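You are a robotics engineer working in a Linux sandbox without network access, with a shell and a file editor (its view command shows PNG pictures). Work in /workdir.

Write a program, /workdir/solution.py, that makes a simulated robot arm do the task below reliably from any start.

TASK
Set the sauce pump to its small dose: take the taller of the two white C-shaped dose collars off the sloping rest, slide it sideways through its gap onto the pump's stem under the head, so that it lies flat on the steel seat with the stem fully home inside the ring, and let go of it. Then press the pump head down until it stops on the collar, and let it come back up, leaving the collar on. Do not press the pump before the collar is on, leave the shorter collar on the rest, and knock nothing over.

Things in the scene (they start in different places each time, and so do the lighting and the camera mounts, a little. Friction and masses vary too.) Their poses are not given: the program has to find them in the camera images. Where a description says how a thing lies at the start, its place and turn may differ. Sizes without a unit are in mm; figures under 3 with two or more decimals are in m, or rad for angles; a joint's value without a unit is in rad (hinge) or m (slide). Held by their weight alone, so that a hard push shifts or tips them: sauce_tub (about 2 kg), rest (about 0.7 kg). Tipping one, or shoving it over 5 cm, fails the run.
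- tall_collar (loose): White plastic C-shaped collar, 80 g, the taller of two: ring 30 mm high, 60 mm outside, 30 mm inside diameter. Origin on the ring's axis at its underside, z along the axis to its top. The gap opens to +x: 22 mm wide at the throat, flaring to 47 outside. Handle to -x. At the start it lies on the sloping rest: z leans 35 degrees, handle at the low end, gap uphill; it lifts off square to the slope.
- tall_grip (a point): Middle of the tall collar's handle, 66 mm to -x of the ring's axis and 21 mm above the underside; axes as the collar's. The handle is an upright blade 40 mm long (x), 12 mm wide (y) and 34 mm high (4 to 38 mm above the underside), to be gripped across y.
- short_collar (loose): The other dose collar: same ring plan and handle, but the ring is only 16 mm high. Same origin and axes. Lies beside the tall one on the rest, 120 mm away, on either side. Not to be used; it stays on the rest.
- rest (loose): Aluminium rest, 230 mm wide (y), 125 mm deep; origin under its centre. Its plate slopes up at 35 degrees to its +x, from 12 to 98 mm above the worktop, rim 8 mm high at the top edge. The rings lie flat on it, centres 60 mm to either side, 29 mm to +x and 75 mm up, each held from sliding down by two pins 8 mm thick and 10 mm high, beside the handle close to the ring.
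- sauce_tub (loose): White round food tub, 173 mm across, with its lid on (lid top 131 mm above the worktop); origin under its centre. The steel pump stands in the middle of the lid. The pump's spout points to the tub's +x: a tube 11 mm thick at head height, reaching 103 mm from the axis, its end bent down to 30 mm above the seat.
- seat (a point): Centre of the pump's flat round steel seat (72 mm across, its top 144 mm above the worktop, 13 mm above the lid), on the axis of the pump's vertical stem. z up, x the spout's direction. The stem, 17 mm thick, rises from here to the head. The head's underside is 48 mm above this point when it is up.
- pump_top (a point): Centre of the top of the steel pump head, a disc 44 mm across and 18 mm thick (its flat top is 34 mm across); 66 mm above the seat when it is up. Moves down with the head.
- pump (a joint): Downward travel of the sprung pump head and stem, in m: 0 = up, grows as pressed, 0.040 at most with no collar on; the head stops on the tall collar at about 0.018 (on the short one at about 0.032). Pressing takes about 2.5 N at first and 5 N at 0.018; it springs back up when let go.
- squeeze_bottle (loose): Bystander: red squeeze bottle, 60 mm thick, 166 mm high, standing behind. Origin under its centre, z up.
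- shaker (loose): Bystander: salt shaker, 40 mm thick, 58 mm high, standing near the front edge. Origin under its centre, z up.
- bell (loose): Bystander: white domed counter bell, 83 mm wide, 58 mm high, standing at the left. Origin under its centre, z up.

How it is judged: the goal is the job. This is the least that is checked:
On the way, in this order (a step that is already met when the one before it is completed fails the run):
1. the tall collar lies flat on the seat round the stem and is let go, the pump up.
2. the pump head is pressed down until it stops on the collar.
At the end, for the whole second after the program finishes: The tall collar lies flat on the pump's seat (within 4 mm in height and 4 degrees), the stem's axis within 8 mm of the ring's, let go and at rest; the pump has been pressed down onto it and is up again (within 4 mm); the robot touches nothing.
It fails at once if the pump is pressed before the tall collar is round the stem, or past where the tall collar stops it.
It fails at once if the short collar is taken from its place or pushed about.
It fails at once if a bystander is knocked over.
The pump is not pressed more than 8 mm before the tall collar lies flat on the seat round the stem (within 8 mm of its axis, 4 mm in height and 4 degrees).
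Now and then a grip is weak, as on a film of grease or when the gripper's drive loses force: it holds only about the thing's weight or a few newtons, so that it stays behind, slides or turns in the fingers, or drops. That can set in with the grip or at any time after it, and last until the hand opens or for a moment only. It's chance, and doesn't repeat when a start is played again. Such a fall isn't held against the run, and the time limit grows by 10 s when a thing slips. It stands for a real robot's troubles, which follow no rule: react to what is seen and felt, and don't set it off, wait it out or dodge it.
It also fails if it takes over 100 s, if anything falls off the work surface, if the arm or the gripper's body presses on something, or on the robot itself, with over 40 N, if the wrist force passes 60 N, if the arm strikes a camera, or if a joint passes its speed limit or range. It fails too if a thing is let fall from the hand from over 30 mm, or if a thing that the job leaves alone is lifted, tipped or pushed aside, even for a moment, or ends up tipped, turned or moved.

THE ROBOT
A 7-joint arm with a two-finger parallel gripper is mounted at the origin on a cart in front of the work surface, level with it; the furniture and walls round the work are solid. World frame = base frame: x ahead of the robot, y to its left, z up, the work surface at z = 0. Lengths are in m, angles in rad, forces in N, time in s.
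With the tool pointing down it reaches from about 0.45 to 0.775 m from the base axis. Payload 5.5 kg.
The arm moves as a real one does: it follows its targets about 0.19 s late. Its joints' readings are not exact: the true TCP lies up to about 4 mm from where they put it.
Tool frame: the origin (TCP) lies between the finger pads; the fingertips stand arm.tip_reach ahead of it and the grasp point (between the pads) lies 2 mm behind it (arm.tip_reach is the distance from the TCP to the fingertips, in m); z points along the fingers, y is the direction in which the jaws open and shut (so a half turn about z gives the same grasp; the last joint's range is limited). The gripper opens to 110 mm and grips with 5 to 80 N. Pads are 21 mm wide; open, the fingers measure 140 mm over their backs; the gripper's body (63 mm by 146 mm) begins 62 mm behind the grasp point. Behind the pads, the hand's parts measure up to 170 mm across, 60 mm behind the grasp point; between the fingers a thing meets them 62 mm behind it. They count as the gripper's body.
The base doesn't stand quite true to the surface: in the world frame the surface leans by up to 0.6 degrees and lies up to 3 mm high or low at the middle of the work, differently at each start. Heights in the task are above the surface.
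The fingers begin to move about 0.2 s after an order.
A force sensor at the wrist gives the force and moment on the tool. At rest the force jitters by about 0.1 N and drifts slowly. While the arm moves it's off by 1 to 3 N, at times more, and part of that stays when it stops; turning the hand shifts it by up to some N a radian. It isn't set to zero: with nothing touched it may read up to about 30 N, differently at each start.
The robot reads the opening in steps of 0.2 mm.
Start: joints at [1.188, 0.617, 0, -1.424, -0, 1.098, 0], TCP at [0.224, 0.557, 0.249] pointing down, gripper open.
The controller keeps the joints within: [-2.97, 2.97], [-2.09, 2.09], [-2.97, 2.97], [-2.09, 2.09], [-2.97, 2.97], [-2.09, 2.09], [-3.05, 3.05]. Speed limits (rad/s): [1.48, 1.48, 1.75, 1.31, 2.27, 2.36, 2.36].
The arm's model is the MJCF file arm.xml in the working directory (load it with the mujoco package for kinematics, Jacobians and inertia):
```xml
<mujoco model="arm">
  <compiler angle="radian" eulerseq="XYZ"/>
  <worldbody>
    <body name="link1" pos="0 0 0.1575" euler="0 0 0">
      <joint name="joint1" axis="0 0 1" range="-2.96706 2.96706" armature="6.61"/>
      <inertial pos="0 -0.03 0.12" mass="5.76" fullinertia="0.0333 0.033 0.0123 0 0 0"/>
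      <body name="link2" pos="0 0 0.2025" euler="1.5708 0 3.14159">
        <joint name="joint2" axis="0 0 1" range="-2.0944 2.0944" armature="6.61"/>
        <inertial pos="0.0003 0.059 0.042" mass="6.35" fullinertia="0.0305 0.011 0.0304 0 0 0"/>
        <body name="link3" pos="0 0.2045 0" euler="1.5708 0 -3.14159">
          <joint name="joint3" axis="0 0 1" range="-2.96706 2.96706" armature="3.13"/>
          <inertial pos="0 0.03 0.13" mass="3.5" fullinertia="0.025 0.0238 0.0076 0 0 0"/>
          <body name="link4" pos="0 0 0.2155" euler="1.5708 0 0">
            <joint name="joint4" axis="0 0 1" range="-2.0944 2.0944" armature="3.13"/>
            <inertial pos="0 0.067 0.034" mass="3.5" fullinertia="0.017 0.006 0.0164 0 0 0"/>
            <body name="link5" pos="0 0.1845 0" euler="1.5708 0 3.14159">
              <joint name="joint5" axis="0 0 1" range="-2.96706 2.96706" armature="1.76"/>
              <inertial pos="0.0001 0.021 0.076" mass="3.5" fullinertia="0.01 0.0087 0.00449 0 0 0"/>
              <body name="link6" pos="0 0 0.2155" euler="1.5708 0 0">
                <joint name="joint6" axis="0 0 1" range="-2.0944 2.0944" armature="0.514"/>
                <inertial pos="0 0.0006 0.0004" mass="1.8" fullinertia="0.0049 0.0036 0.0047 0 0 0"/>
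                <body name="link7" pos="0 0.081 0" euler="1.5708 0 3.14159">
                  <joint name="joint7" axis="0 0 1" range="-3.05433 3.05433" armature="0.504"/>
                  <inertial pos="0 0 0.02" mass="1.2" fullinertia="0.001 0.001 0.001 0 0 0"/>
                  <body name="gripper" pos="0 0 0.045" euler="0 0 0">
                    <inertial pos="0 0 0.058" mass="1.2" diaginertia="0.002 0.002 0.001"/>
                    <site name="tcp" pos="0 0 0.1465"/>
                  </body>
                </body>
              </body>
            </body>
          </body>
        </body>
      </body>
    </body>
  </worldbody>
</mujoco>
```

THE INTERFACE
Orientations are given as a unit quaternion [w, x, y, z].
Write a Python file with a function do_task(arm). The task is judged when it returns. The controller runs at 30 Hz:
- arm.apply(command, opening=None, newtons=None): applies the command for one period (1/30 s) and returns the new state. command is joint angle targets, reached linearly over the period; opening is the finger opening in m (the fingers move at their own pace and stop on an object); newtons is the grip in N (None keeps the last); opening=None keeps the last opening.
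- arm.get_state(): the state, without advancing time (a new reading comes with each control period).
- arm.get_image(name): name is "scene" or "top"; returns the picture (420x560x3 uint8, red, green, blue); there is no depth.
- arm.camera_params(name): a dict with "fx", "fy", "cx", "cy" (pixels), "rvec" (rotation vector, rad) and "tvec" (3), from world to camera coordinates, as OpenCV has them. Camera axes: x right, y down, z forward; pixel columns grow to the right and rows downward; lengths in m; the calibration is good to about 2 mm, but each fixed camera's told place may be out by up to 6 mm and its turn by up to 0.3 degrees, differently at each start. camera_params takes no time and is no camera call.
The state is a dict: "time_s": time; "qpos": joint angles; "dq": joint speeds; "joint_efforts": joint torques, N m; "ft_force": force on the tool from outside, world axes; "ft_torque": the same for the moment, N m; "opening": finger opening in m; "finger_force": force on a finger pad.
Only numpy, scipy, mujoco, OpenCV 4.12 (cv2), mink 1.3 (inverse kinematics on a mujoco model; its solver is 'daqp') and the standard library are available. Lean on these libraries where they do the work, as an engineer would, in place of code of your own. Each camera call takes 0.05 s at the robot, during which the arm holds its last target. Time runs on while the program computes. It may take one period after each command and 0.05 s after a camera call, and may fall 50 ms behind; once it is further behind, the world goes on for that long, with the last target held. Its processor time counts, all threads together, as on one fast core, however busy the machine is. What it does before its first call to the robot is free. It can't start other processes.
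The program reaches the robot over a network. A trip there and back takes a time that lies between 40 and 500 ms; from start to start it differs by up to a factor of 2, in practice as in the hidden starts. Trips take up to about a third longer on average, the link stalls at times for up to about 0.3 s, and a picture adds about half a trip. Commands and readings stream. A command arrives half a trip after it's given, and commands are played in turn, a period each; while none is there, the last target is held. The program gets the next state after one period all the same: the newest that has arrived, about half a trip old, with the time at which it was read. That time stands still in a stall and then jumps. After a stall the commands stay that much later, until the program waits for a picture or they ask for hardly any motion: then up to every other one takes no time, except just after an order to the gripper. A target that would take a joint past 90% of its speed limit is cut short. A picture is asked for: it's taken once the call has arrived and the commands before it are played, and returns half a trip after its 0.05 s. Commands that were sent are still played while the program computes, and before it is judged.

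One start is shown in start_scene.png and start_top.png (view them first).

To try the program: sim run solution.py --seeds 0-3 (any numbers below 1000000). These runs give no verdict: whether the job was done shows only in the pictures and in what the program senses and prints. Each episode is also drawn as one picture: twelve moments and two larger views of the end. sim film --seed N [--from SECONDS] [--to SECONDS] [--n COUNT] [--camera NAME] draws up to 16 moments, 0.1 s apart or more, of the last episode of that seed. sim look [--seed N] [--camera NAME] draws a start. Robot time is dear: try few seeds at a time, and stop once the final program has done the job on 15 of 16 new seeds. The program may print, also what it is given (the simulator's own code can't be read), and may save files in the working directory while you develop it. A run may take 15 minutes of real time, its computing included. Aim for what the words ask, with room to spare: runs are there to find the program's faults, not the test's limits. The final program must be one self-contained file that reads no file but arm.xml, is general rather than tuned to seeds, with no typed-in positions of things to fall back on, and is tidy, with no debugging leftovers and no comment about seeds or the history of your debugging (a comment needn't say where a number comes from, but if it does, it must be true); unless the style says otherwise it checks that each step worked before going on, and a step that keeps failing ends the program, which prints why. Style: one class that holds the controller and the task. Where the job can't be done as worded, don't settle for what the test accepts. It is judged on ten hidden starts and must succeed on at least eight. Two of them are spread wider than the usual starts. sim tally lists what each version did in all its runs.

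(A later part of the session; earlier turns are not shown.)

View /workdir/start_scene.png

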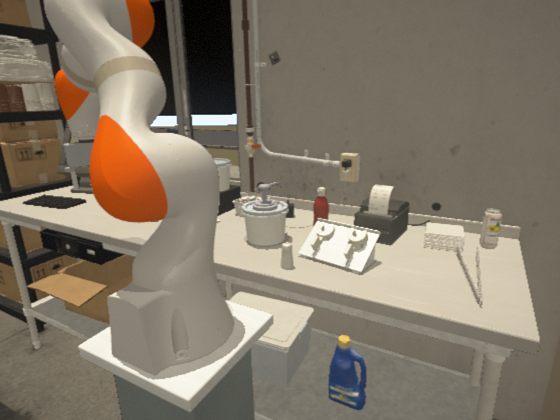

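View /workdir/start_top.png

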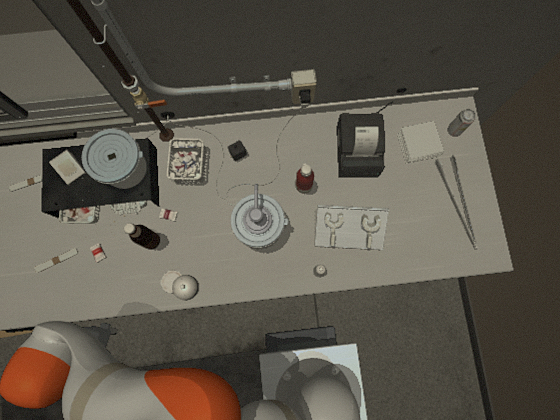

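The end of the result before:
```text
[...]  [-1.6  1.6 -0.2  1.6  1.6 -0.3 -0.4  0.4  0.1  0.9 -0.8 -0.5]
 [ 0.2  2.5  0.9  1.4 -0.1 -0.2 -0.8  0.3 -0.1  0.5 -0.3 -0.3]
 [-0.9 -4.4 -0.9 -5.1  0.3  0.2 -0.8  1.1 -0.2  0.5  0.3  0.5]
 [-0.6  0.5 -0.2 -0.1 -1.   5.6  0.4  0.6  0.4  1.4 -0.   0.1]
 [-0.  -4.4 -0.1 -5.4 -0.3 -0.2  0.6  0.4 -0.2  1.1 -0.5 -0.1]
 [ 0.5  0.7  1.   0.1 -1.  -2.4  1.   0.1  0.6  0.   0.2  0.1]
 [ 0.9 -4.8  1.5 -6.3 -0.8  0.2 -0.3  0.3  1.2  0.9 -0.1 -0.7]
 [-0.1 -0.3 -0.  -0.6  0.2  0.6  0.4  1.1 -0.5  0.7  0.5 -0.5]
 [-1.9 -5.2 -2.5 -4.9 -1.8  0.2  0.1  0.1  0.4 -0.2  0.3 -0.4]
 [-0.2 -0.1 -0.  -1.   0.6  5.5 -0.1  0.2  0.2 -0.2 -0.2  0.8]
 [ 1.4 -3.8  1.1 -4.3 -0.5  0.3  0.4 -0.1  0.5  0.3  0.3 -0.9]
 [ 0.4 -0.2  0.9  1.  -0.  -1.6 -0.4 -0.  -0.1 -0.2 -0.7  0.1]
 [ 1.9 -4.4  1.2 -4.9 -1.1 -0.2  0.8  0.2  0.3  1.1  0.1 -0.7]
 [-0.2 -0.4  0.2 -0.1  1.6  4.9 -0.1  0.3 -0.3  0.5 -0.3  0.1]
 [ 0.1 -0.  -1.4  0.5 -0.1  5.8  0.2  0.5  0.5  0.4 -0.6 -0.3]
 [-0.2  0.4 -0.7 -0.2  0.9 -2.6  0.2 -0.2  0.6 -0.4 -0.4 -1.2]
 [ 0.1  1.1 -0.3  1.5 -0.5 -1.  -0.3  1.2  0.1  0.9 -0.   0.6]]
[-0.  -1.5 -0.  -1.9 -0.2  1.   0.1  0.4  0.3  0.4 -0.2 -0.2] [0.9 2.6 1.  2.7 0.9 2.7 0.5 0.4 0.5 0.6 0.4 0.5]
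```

```bash
cd /workdir; cat > dev/t4.py <<'E'
from off import *
import p2 as S, mujoco, collections
fs=sorted(glob.glob('data/cap_*'))
t=S.PumpTask(Fake(pickle.load(open(fs[13],'rb'))));t.survey();C=t.slot(t.standing('rest'),t.side)
for flag in(0,mujoco.mjtDisableBit.mjDSBL_NATIVECCD):
  t.model.opt.disableflags=int(flag);c=collections.Counter();t0=time.time()
  for l in np.linspace(0,.7,60):
    for T in t.lift_frames(C,t.grip_frame(l)):
        q=t.solve(T)
        if q is None: continue
        t.tool_at(q,S.OPEN)
        for a in t.geoms(['hand']):
            for b in t.geoms(['rest','short','tub','other']):
                if t.model.body_mocapid[t.model.geom_bodyid[b]]>=0:
                    d=mujoco.mj_geomDistance(t.model,t.data,a,b,.03,None)
                    if d<.004: c[a,b,*t.model.geom_type[[a,b]],round(d,4)]+=1
  print(flag,c,time.time()-t0)
E
OMP_NUM_THREADS=1 python dev/t4.py
```

```text
0 Counter({(np.int64(11), np.int64(45), np.int32(6), np.int32(6), 0.0): 9, (np.int64(10), np.int64(45), np.int32(6), np.int32(6), 0.0): 9, (np.int64(7), np.int64(45), np.int32(6), np.int32(6), 0.0): 7, (np.int64(8), np.int64(45), np.int32(6), np.int32(6), 0.0): 6}) 0.6734459400177002
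mjtDisableBit.mjDSBL_NATIVECCD Counter() 0.7469680309295654
```

```bash
cd /workdir; python - <<'E'
s=open('dev/p2.py').read()
def rep(a,b):
    global s
    assert a in s,a; s=s.replace(a,b)
rep("mine[i], theirs[j], 0.03, None)\n","mine[i], theirs[j], 0.03, None) or 0.03\n")
rep('''            T = self.settle_on_table(top, groups, self.put_rest, rough)[0]
''','''            self.put_rest(rough)
            start = self.slide(top, self.edges("top", ["tall", "short"]), 2)[0] @ rough
            start[2, 3] = 0
            T = self.settle_on_table(top, ["tall", "short"], self.put_rest, start)[0]
''')
rep('''for view, reach in ((top, 2), (scene, 7)):
                motion = self.slide(view, self.edges(view.camera, groups), reach)[0]
''','''offset = self.slide(scene, self.edges("scene", groups), 7)[0]
            for view, motion in ((top, np.eye(4)), (scene, offset)):
''')
rep('''        for view in (top, scene):
            self.sight(view, ["rest", "tall", "short"], lambda: self.standing("rest"), 7, 0.25)
            self.sight(view, ["tub"], lambda: self.standing("tub"), 7, 0.25 if view is top else 0.5)
''','''        self.sight(top, ["tall", "short"], lambda: self.standing("rest"), 0, 0.25)
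        self.sight(scene, ["rest", "tall", "short"], lambda: self.standing("rest"), 7, 0.25)
        self.sight(top, ["tub"], lambda: self.standing("tub"), 0, 0.2)
        self.calibrate()
        self.sight(scene, ["tub"], lambda: self.standing("tub"), 3, 0.4)
''')
rep('''self.mask(top, lambda p: self.at_height("top", p, 0.1)[..., 0] > 0.45)''','''self.mask(top, lambda p: self.at_height("top", p, 0.1)[..., 0] > 0.55)''')
open('dev/p2.py','w').write(s)
E
OMP_NUM_THREADS=1 python dev/off.py p2 | sed 's/np.float64//g'; OMP_NUM_THREADS=1 python dev/plan.py p2 | cut -c1-8 | xargs; cat dev/p2.py dev/wrap.py > dev/try.py; sim run dev/try.py --seeds 2-3
```

```text
-1 [1.23 1.88] [ 0.58  -0.158] [0.496 0.272] [  0. -25.] [ 0.73 -0.05  0.  ] [(0.96), (0.95), (0.88), (0.55)] [ 0.   0.  -0.  -0.2 -0.  -0.   0.1  0.4] 1.66
1 [1.95 1.13] [ 0.446 -0.21 ] [0.491 0.146] [-10.  25.] [0.66 0.02 0.  ] [(0.8), (0.96), (0.88), (0.91)] [ 0.1 -0.  -0.1  0.  -0.   0.   0.1  0. ] 1.7
-1 [1.15 1.49] [ 0.557 -0.146] [0.582 0.161] [  1. -30.] [0.66 0.02 0.  ] [(0.86), (1.01), (0.89), (0.72)] [ 0.1  0.  -0.1 -0.1 -0.1  0.   0.3  0.5] 1.61
-1 [1.22 1.87] [ 0.472 -0.188] [0.572 0.108] [-22.   4.] [ 0.74 -0.05  0.  ] [(0.87), (0.99), (0.87), (0.72)] [-0.1  0.   0.1 -0.   0.  -0.  -0.1 -0. ] 1.64
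-1 [1.05 1.54] [ 0.483 -0.14 ] [0.429 0.197] [ 22. -31.] [ 0.69 -0.03  0.  ] [(0.87), (1.06), (0.92), (0.95)] [-0.   0.   0.  -0.1  0.  -0.  -0.1  0.2] 1.76
-1 [1.08 1.62] [ 0.592 -0.183] [0.519 0.27 ] [15. -4.] [ 0.7  -0.06  0.  ] [(0.83), (1.06), (0.93), (0.74)] [-0.1  0.   0.1 -0.   0.  -0.  -0.2  0.2] 1.63
-1 [1.08 1.53] [ 0.552 -0.325] [0.47  0.238] [-16.  24.] [ 0.68 -0.06  0.  ] [(0.88), (1.09), (1.01), (0.82)] [ 0.  -0.  -0.1  0.  -0.   0.   0.1  0. ] 1.64
1 [1.82 1.14] [ 0.604 -0.237] [0.562 0.176] [  2. -16.] [ 0.67 -0.03  0.  ] [(0.97), (0.93), (0.92), (0.75)] [ 0.   0.1  0.  -0.2 -0.  -0.  -0.   0.4] 1.4
-1 [1.12 1.79] [ 0.481 -0.132] [0.547 0.234] [  2. -26.] [ 0.75 -0.1   0.  ] [(0.91), (1.1), (0.74), (0.69)] [ 0.   0.  -0.  -0.  -0.  -0.  -0.   0.3] 1.42
-1 [1.03 1.45] [ 0.552 -0.321] [0.554 0.264] [-21.  19.] [ 0.75 -0.1   0.  ] [(0.86), (1.09), (1.02), (0.72)] [-0.  -0.   0.   0.   0.  -0.  -0.1 -0. ] 1.42
1 [1.61 0.92] [ 0.581 -0.23 ] [0.456 0.078] [ -1. -28.] [ 0.71 -0.04  0.  ] [(0.69), (0.77), (0.87), (0.75)] [-0.  -0.   0.   0.   0.   0.  -0.1 -0.2] 1.46
1 [1.62 1.16] [ 0.556 -0.222] [0.524 0.159] [ 1. 26.] [ 0.73 -0.08  0.  ] [(0.79), (0.93), (1.14), (0.91)] [ 0.1 -0.  -0.1 -0.  -0.1  0.   0.5  0.1] 1.51
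-1 [1.15 1.72] [ 0.519 -0.183] [0.489 0.274] [18. -3.] [ 0.71 -0.05  0.  ] [(0.89), (1.06), (0.9), (0.71)] [ 0.   0.   0.  -0.1 -0.  -0.  -0.   0.2] 1.55
1 [1.52 0.88] [ 0.488 -0.329] [0.552 0.259] [-14. -17.] [ 0.68 -0.08  0.  ] [(0.81), (1.09), (0.9), (0.77)] [ 0.  -0.  -0.1  0.1 -0.   0.   0.1 -0.1] 1.5
1 [2.06 1.27] [ 0.478 -0.079] [0.601 0.138] [18. 26.] [ 0.66 -0.04  0.  ] [(1.06), (1.11), (0.91), (0.57)] [-0.   0.   0.  -0.1  0.  -0.  -0.1  0.2] 1.44
1 [1.83 1.13] [ 0.511 -0.287] [0.524 0.155] [-27. -25.] [ 0.71 -0.06  0.  ] [(0.82), (0.98), (0.94), (0.88)] [ 0.   0.1  0.  -0.1  0.  -0.  -0.1  0.3] 1.5
1 [1.94 1.23] [ 0.457 -0.162] [0.57  0.181] [15. -7.] [ 0.66 -0.07  0.  ] [(0.89), (0.98), (1.03), (0.83)] [-0.1  0.   0.1  0.   0.  -0.  -0.2 -0. ] 1.5
1 [1.63 1.02] [ 0.561 -0.284] [0.591 0.152] [ 7. -6.] [ 0.64 -0.11  0.  ] [(0.79), (0.89), (0.96), (0.62)] [ 0.  -0.  -0.  -0.  -0.   0.   0.1  0.1] 1.97
1 [1.28 0.95] [ 0.522 -0.229] [0.52  0.154] [  5. -24.] [ 0.68 -0.1   0.  ] [(0.77), (0.9), (0.82), (0.83)] [ 0.1 -0.  -0.1  0.  -0.   0.   0.2  0. ] 1.89
1 [1.55 1.17] [ 0.546 -0.094] [0.54  0.159] [ 26. -25.] [0.65 0.04 0.  ] [(0.91), (1.09), (0.81), (0.72)] [ 0.1  0.  -0.  -0.2 -0.   0.   0.1  0.3] 1.61
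0 95 [-0 no grip 0 89 [-0 28 87 [- 0 94 [-1 0 95 [-1 0 95 [-1 0 90 [-0 24 92 [- 0 93 [-0 0 88 [-0 10 90 [- 0 95 [-1 10 93 [- no grip 10 90 [- no grip 0 89 [-1 15 90 [- 20 91 [-
seed 2: stopped at 50.87 s: the force at the wrist passed 60 N (50.87 s, 1.14 s of it while the program computed)
  peaks (forces smoothed over 0.04 s; joint_speed as a share of its limit): {'wrist_N': 60.46, 'joint_speed': 0.71}
  printed:
      1.2 s  found -1 [np.float64(1.2179027795791626), np.float64(1.8761426210403442)]
      5.7 s  shown
     12.6 s  down None
     13.9 s  gripped 0.011792 39.979097843170166 [-0.25585339 -0.403055    0.47722155] lean 7.016709298534876e-15
     18.6 s    in hand 0.82 [2.  0.  0.3] [ 0.  -0.2  0. ]
     18.6 s    in hand 0.84 [2.  0.  0.3] [0.  0.1 0. ]
     18.6 s    in hand 0.41 [-23.1   0.  -36.1] [ 0.  30.4  0. ]
     18.6 s    in hand 0.48 [-12.8   0.   61.9] [ -0.  -53.6   0. ]
     23.8 s  near None yaw 95
     29.3 s  in None
     32.9 s  seat [-0.94150623 -0.49017949  4.86072342] [-0.00271142 -0.06235008  0.22638536]
     34.1 s  force [0.04613137 0.09475829 0.07375075]
     39.8 s  collar 0.76 [ 0.98833074  2.12448695 -0.00736857]
     45.2 s  touch [-0.59222069 -0.14793536  2.435766  ] [-0.0251039  -0.00185657  0.62078377]
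     50.6 s  stop [-3.15989166 -1.85258711 13.92781716] [-0.09421403 -0.02060305 18.42360397]
seed 3: stopped at 50.13 s: the force at the wrist passed 60 N (50.13 s, 1.04 s of it while the program computed)
  peaks (forces smoothed over 0.04 s; joint_speed as a share of its limit): {'wrist_N': 60.17, 'joint_speed': 0.7}
  printed:
      1.3 s  found -1 [np.float64(1.2247567176818848), np.float64(1.8835291266441345)]
      6.4 s  shown
     13.2 s  down None
     14.5 s  gripped 0.011792 39.9042284488678 [-0.11641977  0.88350636  1.78007076] lean 27.999999999999982
     18.6 s    in hand 0.73 [-1.   0.  -0.4] [-0.   0.2 -0. ]
     18.6 s    in hand 0.73 [-1.   0.  -0.4] [-0.   0.2 -0. ]
     18.6 s    in hand 0.73 [-1.3 -0.  -0.2] [-0.   0.5 -0. ]
     18.6 s    in hand 0.81 [-16.9  -0.   93.5] [  0.  -59.2  -0. ]
     23.8 s  near None yaw 87
     29.4 s  in None
     32.7 s  seat [-1.16155071 -0.7029205   4.90760174] [ 0.51342776 -0.04543136 -0.86328911]
     33.7 s  force [-0.06674837 -0.05357222 -0.02774152]
     39.4 s  collar 0.96 [-2.23002543  2.65878608  0.00430772]
     44.4 s  touch [-0.59623605 -0.16410212  2.57778549] [-3.19888460e-02  3.68208244e-04 -1.05266896e+00]
seed 2 drawn, picture: /workdir/pics/film_23_2.png
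seed 3 drawn, picture: /workdir/pics/film_23_3.png
2 run
```

```bash
cd /workdir; python - <<'E'
s=open('dev/p2.py').read()
def rep(a,b):
    global s
    assert a in s,a; s=s.replace(a,b)
rep('''        self.say(f"stop {self.feel(at(-0.024), 0.004, 8, zero)}''','''        t0 = self.tool()
        self.line(shifted(t0, -0.0155 * Z), 0.015)
        self.say(f"stop {self.feel(shifted(t0, -0.021 * Z), 0.0008, 8, zero)}''')
open('dev/p2.py','w').write(s)
E
cat dev/p2.py dev/wrap.py > dev/try.py; sim run dev/try.py --seeds 2-3
cat > dev/logv.py <<'E'
from hv import *
D=pickle.load(open(sys.argv[1] if (sys:=__import__('sys')) else 0,'rb'));a,b,k=map(float,sys.argv[2:5])
np.set_printoptions(suppress=True,linewidth=200)
for c,o,n,s in [l for l in D['log'] if a<=l[3]['time_s']<=b][::int(k)]:
    print(round(s['time_s'],2),(fk(c)[:3,3]*1000).round(1),(fk(s['qpos'])[:3,3]*1000).round(2),s['ft_force'].round(1),s['ft_torque'].round(2),round(s['opening']*1000,1),round(s['finger_force'],1))
E
```

```text
seed 2: ran (57.13 s, 1.09 s of it while the program computed)
  peaks (forces smoothed over 0.04 s; joint_speed as a share of its limit): {'wrist_N': 23.03, 'joint_speed': 0.71}
  printed:
      1.2 s  found -1 [np.float64(1.2179027795791626), np.float64(1.8761426210403442)]
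      5.7 s  shown
     12.6 s  down None
     13.9 s  gripped 0.011792 39.982003569602966 [-0.29018245 -0.38946523  0.47151957] lean 7.016709298534876e-15
     18.6 s    in hand 0.83 [ 2.3 -0.   0.3] [-0.  -0.1 -0. ]
     18.6 s    in hand 0.84 [ 2.3 -0.   0.2] [ 0. -0.  0.]
     18.6 s    in hand 0.45 [-23.9  -0.  -35.9] [ 0.  31.3  0. ]
     18.6 s    in hand 0.48 [-12.4  -0.   63.3] [ -0.  -55.1   0. ]
     23.7 s  near None yaw 95
     29.2 s  in None
     32.9 s  seat [-0.82883389 -0.35290478  4.41694991] [-0.00322729 -0.0502104   0.31859354]
     34.1 s  force [0.03383559 0.14963642 0.0646133 ]
     39.5 s  collar 0.78 [ 0.97883416  2.1816266  -0.0073647 ]
     45.0 s  touch [-0.58454038 -0.18242995  2.3684432 ] [-2.16285598e-02  4.76716778e-04  7.73786244e-01]
     50.1 s  stop [-2.46141401 -1.2903101  10.13712015] [-0.07477711 -0.10292447 18.44777942]
     55.5 s  done
    data/run_09902.pkl [('t', 0.97, 0.0, 0.0), ('s', 0.94, -0.0, -0.2), ('t', 0.88, -0.0, -0.0), ('s', 0.55, 0.0, 0.3), ('t', 1.03, 0.0, 0.0), ('s', 0.81, 0.4, 0.1), ('s', 0.67, -0.4, -0.0)]
seed 3: ran (57.13 s, 1.27 s of it while the program computed)
  peaks (forces smoothed over 0.04 s; joint_speed as a share of its limit): {'wrist_N': 19.4, 'joint_speed': 0.7}
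  printed:
      1.3 s  found -1 [np.float64(1.229005753993988), np.float64(1.8820521235466003)]
      6.4 s  shown
     13.2 s  down None
     14.6 s  gripped 0.011792 39.90057349205017 [-0.12184219  0.97731342  1.70269989] lean 27.999999999999982
     18.7 s    in hand 0.77 [-1.4 -0.  -0. ] [ 0.   0.9 -0. ]
     18.7 s    in hand 0.77 [-1.4  0.  -0. ] [ 0.   0.9 -0. ]
     18.7 s    in hand 0.76 [-1.8  0.  -0. ] [-0.   0.8 -0. ]
     18.7 s    in hand 0.83 [-17.    0.   92.6] [ -0. -59.   0.]
     23.9 s  near None yaw 87
     29.5 s  in None
     32.7 s  seat [-1.09508388 -0.67711109  3.79547951] [ 0.54506778 -0.03981169 -0.93313257]
     33.7 s  force [-0.18745229 -0.09305505 -0.09199372]
     39.6 s  collar 1.00 [-2.25540274  2.63173371  0.00354399]
     44.6 s  touch [-0.44574251 -0.15446215  2.65629066] [-2.65364196e-02  9.88648000e-04 -1.05176857e+00]
     49.9 s  stop [-0.78939074 -0.45137626  8.60142612] [-0.19640323 -0.02131672 16.65550049]
     55.5 s  done
    data/run_34506.pkl [('t', 0.88, 0.0, 0.0), ('s', 0.99, -0.0, -0.1), ('t', 0.9, 0.0, -0.0), ('s', 0.73, -0.1, -0.2), ('t', 0.96, -0.1, -0.0), ('s', 0.68, 0.2, 0.1), ('s', 0.67, -0.2, 0.0)]
seed 2 drawn, picture: /workdir/pics/film_25_2.png
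seed 3 drawn, picture: /workdir/pics/film_25_3.png
2 run
```

```bash
cd /workdir; python dev/logv.py data/run_09902.pkl 12.3 15.5 4; echo; python dev/logv.py data/run_09902.pkl 21.5 35 5; echo; python dev/logv.py data/run_09902.pkl 44 53 4
cat > dev/pv.py <<'E'
from off import *
S=importlib.import_module(sys.argv[1]);rows=[]
for f in sys.argv[2:]:
    D=pickle.load(open(f,'rb'));fa=Fake(dict(D,top=[0],scene=[0]));t=S.PumpTask(fa);t.adopt(D['est']);t.yaw=D['yaw'];t.side=D['side'];t.put('tub',t.standing('tub'));r=[]
    for n,im,st in D['pics'][2:]:
        fa.st=st;fa.ims={n:im};v=t.look(n);t.tool_at(v.q+t.joint_error,v.opening)
        r.append(draw(t,v,['hand'] if len(r)<3 else ['tub'],5,40 if len(r)<3 else 40))
    rows.append(np.hstack(r[:5]))
cv2.imwrite('/tmp/a.png',np.vstack(rows))
E
python dev/pv.py p2 data/run_09902.pkl data/run_34506.pkl
```

View /tmp/a.png

View /workdir/pics/film_25_3.png

```text
12.3 [ 548.4 -224.4   56.3] [ 546.73 -224.47   58.84] [-0.9 -2.3 -7. ] [-0.12  0.81  0.02] 44.0 0.0
12.42 [ 548.4 -224.4   56.3] [ 547.82 -224.43   57.21] [-0.9 -2.2 -7.3] [-0.12  0.8   0.03] 44.0 0.0
12.48 [ 548.4 -224.4   56.3] [ 548.12 -224.42   56.77] [-0.9 -2.5 -7.4] [-0.12  0.82  0.02] 44.0 0.0
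12.62 [ 548.4 -224.4   56.3] [ 548.36 -224.42   56.43] [-1.1 -2.4 -7.2] [-0.12  0.81  0.03] 44.0 0.0
12.76 [ 548.4 -224.4   56.3] [ 548.41 -224.42   56.36] [-1.1 -2.5 -7.1] [-0.12  0.81  0.03] 44.0 0.0
12.98 [ 548.4 -224.4   56.3] [ 548.43 -224.43   56.34] [-1.1 -2.5 -7.4] [-0.12  0.81  0.03] 44.0 0.0
13.1 [ 548.4 -224.4   56.3] [ 548.43 -224.43   56.34] [-1.1 -2.4 -7. ] [-0.11  0.81  0.03] 44.0 0.0
13.26 [ 548.4 -224.4   56.3] [ 548.43 -224.43   56.34] [-1.1 -2.4 -7.1] [-0.13  0.81  0.04] 44.0 0.0
13.38 [ 548.4 -224.4   56.3] [ 548.43 -224.43   56.34] [-1.2 -2.5 -7.2] [-0.12  0.81  0.03] 37.1 0.0
13.52 [ 548.4 -224.4   56.3] [ 548.45 -224.47   56.36] [-1.2 -2.7 -6.7] [-0.15  0.74 -0.01] 11.8 40.0
13.62 [ 548.4 -224.4   56.3] [ 548.45 -224.47   56.36] [-1.2 -2.7 -6.6] [-0.16  0.75 -0.01] 11.8 40.0
13.76 [ 548.4 -224.4   56.3] [ 548.45 -224.47   56.37] [-1.1 -2.8 -6.7] [-0.15  0.75 -0.01] 11.8 40.0
13.89 [ 548.4 -224.4   56.3] [ 548.45 -224.46   56.36] [-1.3 -2.9 -6.8] [-0.15  0.75 -0.02] 11.8 40.0
14.01 [ 548.  -224.4   57. ] [ 548.45 -224.47   56.36] [-1.3 -2.8 -6.7] [-0.15  0.74 -0.02] 11.8 40.0
14.14 [ 546.  -224.5   59.8] [ 548.45 -224.47   56.36] [-1.2 -2.6 -6.6] [-0.16  0.74 -0.02] 11.8 40.0
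14.28 [ 543.4 -224.5   63.6] [ 548.45 -224.46   56.36] [-1.2 -2.8 -6.8] [-0.15  0.75 -0.01] 11.8 40.0
14.44 [ 541.8 -224.5   65.9] [ 548.44 -224.48   56.38] [-0.8 -2.8 -6.9] [-0.17  0.75 -0.02] 11.8 40.0
14.57 [ 541.6 -224.5   66.2] [ 548.16 -224.49   56.78] [-0.3 -2.8 -7.7] [-0.23  0.76 -0.09] 11.8 40.0
14.72 [ 541.9 -224.7   70.2] [ 546.73 -224.45   58.72] [-0.2 -2.5 -8.1] [-0.19  0.83 -0.03] 11.8 40.0
14.85 [ 542.8 -225.    82.9] [ 544.58 -224.48   61.83] [-0.9 -2.3 -8.1] [-0.14  0.88  0.01] 11.8 40.0
14.96 [ 544.  -225.5   99.5] [ 542.96 -224.5    64.14] [-1.5 -2.5 -7.6] [-0.13  0.9   0.03] 11.8 40.0
15.06 [ 544.9 -225.9  112.2] [ 542.1  -224.54   65.42] [-1.4 -2.2 -7.8] [-0.13  0.9   0.03] 11.8 40.0
15.13 [ 545.2 -226.   116.2] [ 541.79 -224.53   66.25] [-1.3 -2.2 -7.9] [-0.13  0.91  0.03] 11.8 40.0
15.37 [ 545.3 -225.6  116.2] [ 542.41 -224.88   78.14] [-1.3 -1.6 -8.1] [-0.13  0.92  0.03] 11.8 40.0
15.47 [ 546.3 -221.8  116. ] [ 543.18 -225.25   88.21] [-1.4 -2.4 -7.7] [-0.13  0.91  0.03] 11.8 40.0

21.5 [506.7 162.4 173.5] [507.38 155.37 173.46] [-0.1 -1.4 -7.7] [-0.02 -0.11  0.02] 11.8 40.0
21.64 [506.5 164.9 173.6] [507.32 155.99 173.47] [-0.1 -1.7 -7.7] [-0.04 -0.13  0.02] 11.8 40.0
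21.7 [506.3 167.4 173.6] [507.28 156.63 173.48] [-0.2 -1.8 -7.3] [-0.04 -0.12  0.03] 11.8 40.0
21.95 [506.  169.9 173.6] [507.03 159.2  173.49] [ 0.1 -2.1 -7.8] [-0.03 -0.12  0.03] 11.8 40.0
22.14 [505.8 172.4 173.6] [506.79 161.77 173.51] [-0.2 -1.6 -7.5] [-0.03 -0.12  0.03] 11.8 40.0
22.32 [505.5 174.9 173.6] [506.52 164.47 173.53] [-0.  -1.8 -7.4] [-0.03 -0.13  0.03] 11.8 40.0
22.49 [505.3 177.3 173.6] [506.29 166.96 173.54] [-0.3 -1.8 -7.7] [-0.04 -0.13  0.03] 11.8 40.0
22.63 [505.1 179.8 173.7] [506.09 169.08 173.56] [-0.1 -1.7 -7.7] [-0.04 -0.13  0.03] 11.8 40.0
22.77 [504.8 182.3 173.7] [505.88 171.2  173.58] [-0.3 -1.9 -7.5] [-0.03 -0.12  0.03] 11.8 40.0
22.93 [504.7 183.3 173.7] [505.65 173.58 173.59] [-0.1 -1.8 -7.7] [-0.03 -0.12  0.03] 11.8 40.0
23.17 [504.7 183.3 173.7] [505.32 177.07 173.62] [-0.1 -1.8 -7.6] [-0.03 -0.13  0.02] 11.8 40.0
23.33 [504.7 183.3 173.7] [505.08 179.57 173.63] [ 0.  -1.5 -7.5] [-0.03 -0.13  0.03] 11.8 40.0
23.47 [504.7 183.3 173.7] [504.88 181.56 173.65] [-0.2 -1.7 -7.7] [-0.02 -0.12  0.03] 11.8 40.0
23.67 [504.7 183.3 173.7] [504.72 183.1  173.66] [-0.2 -1.5 -7.7] [-0.03 -0.12  0.03] 11.8 40.0
23.84 [504.7 183.8 173.7] [504.69 183.3  173.65] [-0.2 -1.7 -7.5] [-0.02 -0.12  0.02] 11.8 40.0
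23.91 [504.6 184.7 173.7] [504.7  183.32 173.66] [-0.2 -1.7 -7.5] [-0.03 -0.12  0.03] 11.8 40.0
24.03 [504.5 185.5 173.7] [504.7  183.33 173.66] [-0.2 -1.5 -7.6] [-0.03 -0.12  0.03] 11.8 40.0
24.34 [504.5 186.3 173.7] [504.69 183.49 173.66] [-0.3 -1.9 -7.6] [-0.04 -0.12  0.02] 11.8 40.0
24.47 [504.4 187.2 173.7] [504.65 183.96 173.66] [-0.1 -1.9 -7.5] [-0.04 -0.12  0.03] 11.8 40.0
24.57 [504.3 188.  173.7] [504.6  184.47 173.66] [ 0.  -1.9 -7.5] [-0.03 -0.12  0.03] 11.8 40.0
24.77 [504.2 188.9 173.7] [504.52 185.35 173.67] [-0.2 -1.7 -7.7] [-0.02 -0.13  0.03] 11.8 40.0
25.01 [504.1 189.7 173.7] [504.42 186.54 173.68] [-0.1 -1.6 -7.5] [-0.03 -0.13  0.03] 11.8 40.0
25.06 [504.1 190.5 173.7] [504.4  186.79 173.68] [-0.2 -1.8 -7.8] [-0.03 -0.12  0.03] 11.8 40.0
25.28 [504.  191.4 173.7] [504.29 187.92 173.69] [-0.1 -1.7 -7.9] [-0.02 -0.13  0.02] 11.8 40.0
25.43 [503.9 192.2 173.7] [504.22 188.65 173.69] [-0.3 -1.6 -7.9] [-0.02 -0.13  0.03] 11.8 40.0
25.67 [503.8 193.1 173.7] [504.14 189.58 173.7 ] [-0.1 -1.7 -7.6] [-0.03 -0.12  0.02] 11.8 40.0
25.84 [503.7 193.9 173.8] [504.04 190.44 173.7 ] [-0.1 -1.6 -7.8] [-0.03 -0.11  0.03] 11.8 40.0
26.01 [503.6 194.7 173.8] [503.96 191.27 173.71] [ 0.  -1.6 -7.7] [-0.04 -0.12  0.03] 11.8 40.0
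26.17 [503.5 195.6 173.8] [503.88 192.07 173.72] [ 0.1 -1.9 -7.9] [-0.03 -0.11  0.03] 11.8 40.0
26.33 [503.5 196.4 173.8] [503.8  192.91 173.72] [-0.3 -1.6 -7.7] [-0.03 -0.13  0.02] 11.8 40.0
26.37 [503.4 197.2 173.8] [503.78 193.08 173.73] [-0.2 -1.8 -8.1] [-0.02 -0.13  0.03] 11.8 40.0
26.66 [503.3 198.1 173.8] [503.63 194.55 173.74] [-0.2 -1.9 -7.8] [-0.02 -0.13  0.03] 11.8 40.0
26.82 [503.2 198.9 173.8] [503.54 195.36 173.74] [-0.3 -1.9 -7.5] [-0.03 -0.12  0.03] 11.8 40.0
27.0 [503.2 199.8 173.8] [503.47 196.19 173.74] [-0.4 -1.7 -7.9] [-0.02 -0.13  0.03] 11.8 40.0
27.15 [503.1 200.6 173.8] [503.4  196.93 173.75] [-0.2 -1.8 -8. ] [-0.04 -0.12  0.03] 11.8 40.0
27.34 [503.  201.4 173.8] [503.32 197.89 173.76] [-0.3 -1.7 -7.8] [-0.03 -0.13  0.02] 11.8 40.0
27.5 [502.9 202.3 173.8] [503.25 198.69 173.77] [-0.1 -1.8 -7.8] [-0.03 -0.12  0.02] 11.8 40.0
27.67 [502.8 203.1 173.8] [503.17 199.52 173.77] [-0.  -1.7 -7.6] [-0.03 -0.11  0.03] 11.8 40.0
27.82 [502.8 203.9 173.8] [503.1  200.28 173.77] [ 0.  -1.7 -7.8] [-0.02 -0.12  0.03] 11.8 40.0
28.01 [502.7 204.8 173.8] [503.01 201.24 173.78] [ 0.1 -1.6 -7.8] [-0.03 -0.11  0.02] 11.8 40.0
28.14 [502.6 205.6 173.8] [502.94 201.91 173.79] [-0.1 -1.6 -7.7] [-0.04 -0.13  0.02] 11.8 40.0
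28.31 [502.5 206.5 173.8] [502.86 202.75 173.79] [-0.3 -1.7 -7.7] [-0.03 -0.13  0.03] 11.8 40.0
28.45 [502.4 207.3 173.8] [502.8  203.46 173.8 ] [-0.  -1.5 -7.8] [-0.02 -0.12  0.03] 11.8 40.0
28.64 [502.4 207.3 173.8] [502.69 204.43 173.81] [ 0.2 -1.8 -7.7] [-0.03 -0.12  0.03] 11.8 40.0
28.84 [502.4 207.3 173.8] [502.59 205.43 173.81] [ 0.2 -1.7 -7.4] [-0.03 -0.12  0.02] 11.8 40.0
28.98 [502.4 207.3 173.8] [502.51 206.15 173.82] [ 0.  -1.5 -7.5] [-0.03 -0.12  0.02] 11.8 40.0
29.15 [502.4 207.3 173.8] [502.43 206.94 173.82] [ 0.  -1.7 -7.6] [-0.02 -0.12  0.03] 11.8 40.0
29.34 [502.4 207.3 173.8] [502.39 207.25 173.82] [-0.  -1.8 -7.7] [-0.02 -0.13  0.03] 11.8 40.0
29.52 [502.4 207.3 173.8] [502.39 207.28 173.82] [-0.3 -1.8 -7.8] [-0.03 -0.13  0.03] 11.8 40.0
29.55 [502.4 207.3 173.4] [502.39 207.28 173.82] [-0.1 -1.7 -7.7] [-0.03 -0.12  0.02] 11.8 40.0
29.7 [502.4 207.3 172.9] [502.39 207.28 173.82] [-0.1 -1.7 -7.8] [-0.02 -0.12  0.02] 11.8 40.0
30.02 [502.4 207.3 172.4] [502.4  207.28 173.82] [-0.4 -1.8 -7.6] [-0.02 -0.12  0.02] 11.8 40.0
30.16 [502.4 207.3 171.9] [502.4  207.29 173.7 ] [-0.4 -1.7 -7.5] [-0.02 -0.12  0.03] 11.8 40.0
30.31 [502.4 207.3 171.4] [502.4  207.28 173.38] [-0.1 -1.9 -7.7] [-0.03 -0.11  0.02] 11.8 40.0
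30.44 [502.4 207.3 170.9] [502.39 207.29 173.07] [-0.2 -1.8 -7.7] [-0.03 -0.12  0.02] 11.8 40.0
30.62 [502.4 207.3 170.4] [502.4  207.29 172.55] [-0.2 -1.6 -7.7] [-0.02 -0.12  0.03] 11.8 40.0
30.63 [502.4 207.3 169.9] [502.4  207.29 172.52] [-0.5 -1.7 -7.8] [-0.02 -0.12  0.03] 11.8 40.0
31.01 [502.4 207.3 169.4] [502.4  207.31 171.43] [-0.2 -1.7 -7.6] [-0.03 -0.12  0.03] 11.8 40.0
31.09 [502.4 207.3 168.9] [502.4  207.3  171.22] [-0.1 -1.8 -7.7] [-0.03 -0.13  0.04] 11.8 40.0
31.25 [502.4 207.3 168.4] [502.4  207.31 170.97] [-0.  -1.8 -7.7] [-0.03 -0.12  0.04] 11.8 40.0
31.37 [502.4 207.3 167.9] [502.4  207.31 170.67] [-0.  -1.6 -7.6] [-0.03 -0.12  0.02] 11.8 40.0
31.62 [502.4 207.3 167.4] [502.4  207.31 169.92] [ 0.  -1.6 -7.8] [-0.03 -0.13  0.02] 11.8 40.0
31.72 [502.4 207.3 166.9] [502.4  207.31 169.65] [-0.1 -1.5 -7.8] [-0.03 -0.13  0.02] 11.8 40.0
32.01 [502.4 207.3 166.4] [502.4  207.32 168.77] [-0.2 -1.3 -7.7] [-0.03 -0.12  0.02] 11.8 40.0
32.17 [502.4 207.4 165.9] [502.4  207.32 168.27] [-0.2 -1.3 -7.9] [-0.03 -0.13  0.02] 11.8 40.0
32.35 [502.4 207.4 165.4] [502.4  207.33 167.75] [-0.2 -1.4 -7.6] [-0.03 -0.12  0.02] 11.8 40.0
32.38 [502.4 207.4 164.9] [502.4  207.32 167.67] [-0.1 -1.3 -7.7] [-0.04 -0.12  0.02] 11.8 40.0
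32.53 [502.4 207.4 164.4] [502.4  207.33 167.19] [-0.3 -1.6 -7.8] [-0.03 -0.12  0.02] 11.8 40.0
32.83 [502.4 207.4 164.1] [502.5  207.36 166.47] [-1.5 -2.6  0. ] [0.08 0.03 0.06] 11.8 40.0
32.94 [502.5 207.4 166.5] [502.6 207.4 166.3] [-2.5 -3.6  6.8] [0.14 0.23 0.1 ] 11.8 40.0
33.07 [502.5 207.4 166.5] [502.71 207.41 166.13] [-3.9 -5.1 14.3] [0.05 0.5  0.13] 11.8 40.0
33.32 [502.5 207.4 166.5] [502.88 207.35 165.49] [-1.7 -5.4 14. ] [-0.12  0.18  0.08] 11.8 40.0
33.5 [502.5 207.4 166.5] [502.93 207.31 165.02] [-1.6 -6.5 15.9] [-0.23  0.16  0.08] 11.8 40.0
33.59 [502.5 207.4 166.5] [502.86 207.35 165.35] [ 0.9 -2.2 -0.4] [ 0.09 -0.39 -0.01] 11.8 40.0
33.78 [502.5 207.4 166.5] [502.46 207.34 166.22] [-0.5 -1.6 -7.5] [-0.02 -0.13  0.03] 11.8 40.0
34.0 [502.5 207.4 166.5] [502.46 207.35 166.47] [-0.2 -1.7 -7.8] [-0.03 -0.11  0.02] 11.8 40.0
34.09 [502.5 207.4 166.5] [502.45 207.34 166.48] [-0.1 -1.7 -7.7] [-0.03 -0.12  0.03] 11.8 40.0
34.32 [502.5 207.4 166.5] [502.45 207.34 166.5 ] [-0.1 -1.6 -7.7] [-0.03 -0.14  0.03] 11.8 40.0
34.47 [502.5 207.4 166.5] [502.45 207.34 166.49] [-0.  -1.6 -7.7] [-0.02 -0.11  0.03] 11.8 40.0
34.68 [502.5 207.4 166.5] [502.45 207.34 166.5 ] [-0.2 -1.7 -7.7] [-0.03 -0.12  0.02] 11.8 40.0
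34.83 [502.5 207.4 166.5] [502.46 207.35 166.51] [ 0.1 -1.7 -7.2] [-0.   -0.12  0.03] 37.7 0.0
34.94 [502.5 207.4 166.5] [502.47 207.35 166.52] [-0.2 -1.6 -7.2] [ 0.   -0.11  0.02] 43.5 0.0

44.01 [496.6 266.8 222. ] [496.57 266.79 226.44] [-0.5 -2.5 -7.1] [-0.1  -0.05  0.03] 0.5 0.0
44.17 [496.6 266.8 221.2] [496.56 266.8  225.49] [-0.3 -2.2 -7.3] [-0.1  -0.06  0.03] 0.5 0.0
44.33 [496.6 266.8 220.4] [496.57 266.8  224.87] [-0.6 -2.  -7.2] [-0.1  -0.05  0.02] 0.5 0.0
44.5 [496.6 266.8 219.6] [496.57 266.81 223.98] [-0.6 -2.2 -7.1] [-0.1  -0.05  0.02] 0.5 0.0
44.61 [496.6 266.8 218.8] [496.56 266.81 223.34] [-0.6 -2.4 -7.1] [-0.09 -0.05  0.02] 0.5 0.0
44.68 [496.6 266.9 218. ] [496.57 266.82 222.91] [-0.9 -2.4 -4.5] [-0.12  0.03  0.03] 0.5 1.2
44.87 [496.6 266.9 218.6] [496.58 266.83 221.85] [-1.3 -2.3 -4.3] [-0.14  0.06  0.02] 0.5 1.3
45.02 [496.6 266.8 222.6] [496.58 266.84 220.89] [-1.3 -2.6 -4.6] [-0.15  0.07  0.02] 0.5 1.3
45.16 [496.6 266.8 222.4] [496.59 266.84 220.08] [-1.2 -2.4 -4.3] [-0.17  0.07  0.03] 0.5 1.4
45.27 [496.6 266.8 221.5] [496.59 266.85 219.42] [-1.5 -2.7 -4.2] [-0.15  0.08  0.03] 0.5 1.4
45.42 [496.6 266.8 219.7] [496.59 266.85 218.46] [-1.2 -2.6 -4.1] [-0.17  0.08  0.02] 0.5 1.5
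45.49 [496.6 266.8 217.1] [496.59 266.86 218.16] [-1.  -2.5 -4.7] [-0.15  0.04  0.03] 0.5 1.5
45.65 [496.6 266.8 214. ] [496.57 266.83 220.42] [-1.8 -3.1 -4.2] [-0.21  0.17  0.02] 0.5 1.3
45.82 [496.6 266.8 211.1] [496.57 266.81 221.95] [-1.7 -2.9 -4.5] [-0.24  0.19  0.03] 0.5 1.3
45.93 [496.6 266.8 208.9] [496.59 266.82 221.52] [-1.4 -2.6 -4.7] [-0.19  0.1   0.02] 0.5 1.3
46.05 [496.6 266.8 207.5] [496.6  266.83 220.67] [-1.5 -3.  -4.4] [-0.2   0.12  0.03] 0.5 1.4
46.22 [496.6 266.8 207.1] [496.61 266.83 218.15] [-1.3 -2.8 -4. ] [-0.18  0.12  0.03] 0.5 1.5
46.35 [496.6 266.8 207. ] [496.63 266.84 215.41] [-1.3 -2.8 -3.9] [-0.16  0.11  0.02] 0.5 1.7
46.48 [496.6 266.8 206.9] [496.65 266.85 212.55] [-1.4 -2.7 -3.3] [-0.16  0.1   0.02] 0.5 1.9
46.56 [496.6 266.8 206.8] [496.65 266.86 211.09] [-1.6 -2.8 -4. ] [-0.16  0.1   0.03] 0.5 2.0
46.77 [496.6 266.8 206.7] [496.66 266.86 208.23] [-1.6 -2.5 -3. ] [-0.14  0.07  0.02] 0.5 2.1
46.88 [496.6 266.8 206.6] [496.66 266.87 207.53] [-1.3 -2.7 -2.9] [-0.14  0.07  0.02] 0.5 2.1
46.99 [496.6 266.8 206.4] [496.68 266.86 207.21] [-1.2 -2.7 -2.8] [-0.14  0.09  0.02] 0.5 2.2
47.15 [496.6 266.8 206.3] [496.67 266.87 206.98] [-1.3 -2.7 -2.9] [-0.15  0.09  0.03] 0.5 2.2
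47.3 [496.6 266.8 206.2] [496.67 266.87 206.84] [-1.4 -2.6 -2.8] [-0.15  0.09  0.03] 0.5 2.2
47.43 [496.6 266.8 206.1] [496.67 266.87 206.72] [-1.3 -2.7 -2.6] [-0.15  0.09  0.03] 0.5 2.2
47.49 [496.6 266.8 206. ] [496.67 266.87 206.68] [-1.4 -2.8 -2.7] [-0.15  0.08  0.03] 0.5 2.2
47.64 [496.6 266.8 205.9] [496.67 266.87 206.55] [-1.4 -2.8 -2.7] [-0.15  0.09  0.03] 0.5 2.2
47.77 [496.6 266.8 205.8] [496.68 266.87 206.45] [-1.3 -2.8 -2.8] [-0.15  0.09  0.03] 0.5 2.2
47.88 [496.6 266.8 205.7] [496.67 266.87 206.37] [-1.3 -2.7 -2.6] [-0.15  0.1   0.03] 0.5 2.2
48.08 [496.6 266.8 205.6] [496.68 266.87 206.21] [-1.3 -2.8 -2.6] [-0.14  0.09  0.01] 0.5 2.2
48.19 [496.6 266.8 205.5] [496.67 266.87 206.13] [-1.1 -2.7 -2.7] [-0.14  0.09  0.02] 0.5 2.2
48.31 [496.6 266.8 205.4] [496.68 266.87 206.03] [-1.2 -2.7 -2.8] [-0.16  0.1   0.03] 0.5 2.2
48.47 [496.6 266.8 205.3] [496.68 266.87 205.92] [-1.2 -2.6 -2.7] [-0.15  0.1   0.03] 0.5 2.2
48.64 [496.6 266.8 205.2] [496.68 266.88 205.77] [-1.2 -2.7 -2.5] [-0.15  0.1   0.02] 0.5 2.2
48.75 [496.6 266.8 205.1] [496.68 266.87 205.67] [-1.1 -2.7 -2.6] [-0.15  0.1   0.02] 0.5 2.2
48.88 [496.6 266.8 204.9] [496.68 266.87 205.57] [-1.4 -2.6 -2.7] [-0.15  0.1   0.02] 0.5 2.3
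49.0 [496.6 266.8 204.8] [496.68 266.87 205.48] [-1.3 -2.5 -2.6] [-0.16  0.1   0.02] 0.5 2.3
49.17 [496.6 266.8 204.7] [496.68 266.87 205.39] [-1.2 -2.4 -2.5] [-0.16  0.1   0.03] 0.5 2.3
49.3 [496.6 266.8 204.6] [496.68 266.87 205.32] [-1.2 -2.7 -2.7] [-0.15  0.09  0.02] 0.5 2.3
49.4 [496.6 266.8 204.5] [496.67 266.88 205.25] [-1.2 -2.6 -2.5] [-0.16  0.09  0.01] 0.5 2.3
49.51 [496.6 266.8 204.4] [496.68 266.88 205.12] [-1.2 -2.9 -2.8] [-0.16  0.1   0.02] 0.5 2.3
49.63 [496.6 266.8 204.3] [496.68 266.87 204.98] [-1.2 -2.6 -2.6] [-0.16  0.09  0.03] 0.5 2.3
49.8 [496.6 266.8 204.2] [496.68 266.87 204.91] [-1.8 -2.9 -0.9] [-0.19  0.18  0.03] 0.5 3.2
49.97 [496.6 266.8 204.1] [496.7  266.89 204.87] [-2.8 -3.5  3.3] [-0.3   0.4   0.02] 0.5 5.3
50.08 [496.7 266.9 204.5] [496.71 266.89 204.84] [-3.7 -3.8  6. ] [-0.37  0.55  0.03] 0.5 6.5
50.15 [496.7 266.9 204.9] [496.71 266.89 204.82] [-4.1 -4.1  7.4] [-0.41  0.62  0.03] 0.5 7.3
50.37 [496.7 266.9 204.9] [496.72 266.9  204.77] [-5.4 -4.7 11.9] [-0.54  0.88  0.02] 0.5 9.6
50.48 [496.7 266.9 204.9] [496.72 266.9  204.74] [-6.  -5.1 14.2] [-0.59  1.    0.03] 0.5 10.7
50.61 [496.7 266.9 205.4] [496.7  266.88 204.8 ] [-5.3 -4.9  9.2] [-0.55  0.89  0.03] 0.5 8.2
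50.72 [496.7 266.9 207. ] [496.69 266.87 204.9 ] [-3.1 -3.8  0.8] [-0.36  0.47  0.02] 0.5 4.0
50.83 [496.7 266.9 210.1] [496.68 266.88 204.94] [-2.3 -3.4 -2. ] [-0.28  0.32  0.02] 0.5 2.6
50.93 [496.7 266.8 214.6] [496.68 266.87 204.95] [-2.1 -3.2 -2.6] [-0.27  0.28  0.03] 0.5 2.3
51.12 [496.7 266.8 220.3] [496.68 266.87 205.14] [-2.  -3.1 -2.8] [-0.26  0.27  0.02] 0.5 2.3
51.27 [496.6 266.8 226.6] [496.67 266.86 206.25] [-2.1 -3.1 -3.2] [-0.28  0.26  0.02] 0.5 2.2
51.42 [496.6 266.7 233.2] [496.67 266.84 208.66] [-1.9 -3.8 -3.2] [-0.27  0.24  0.03] 0.5 2.0
51.55 [496.6 266.7 239.5] [496.65 266.82 212.34] [-2.1 -3.3 -4.1] [-0.26  0.23  0.03] 0.5 1.8
51.7 [496.6 266.6 244.9] [496.63 266.78 217.97] [-1.9 -3.4 -4.1] [-0.26  0.21  0.03] 0.5 1.4
51.83 [496.5 266.6 249. ] [496.62 266.76 223.93] [-0.4 -1.6 -7.9] [-0.1  -0.06  0.02] 0.5 0.0
51.96 [496.5 266.6 251.7] [496.68 266.78 229.01] [-0.5 -2.2 -6.3] [-0.1  -0.06  0.03] 0.5 0.0
52.08 [496.5 266.6 253. ] [496.6  266.73 232.84] [ 0.2 -2.2 -7.3] [-0.1  -0.05  0.02] 0.5 0.0
52.19 [496.5 266.6 253.4] [496.6  266.7  237.63] [-0.3 -1.8 -7.1] [-0.09 -0.05  0.02] 0.5 0.0
52.33 [496.9 265.6 253.5] [496.59 266.66 243.01] [-1.1 -2.4 -7.5] [-0.1  -0.06  0.02] 0.5 0.0
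52.44 [500.8 255.4 254.4] [496.58 266.65 246.97] [-0.7 -2.1 -7.6] [-0.1  -0.05  0.03] 0.5 0.0
52.58 [509.5 229.5 256.9] [496.56 266.63 250.44] [-0.7 -2.1 -6.9] [-0.1  -0.05  0.02] 0.5 0.0
52.73 [520.7 187.5 260.8] [496.54 266.61 252.46] [-0.7 -2.5 -7.1] [-0.1  -0.05  0.02] 0.5 0.0
52.87 [529.9 133.7 265.5] [496.63 266.31 253.16] [-1.1 -1.8 -7.3] [-0.07 -0.04  0.01] 0.5 0.0
```

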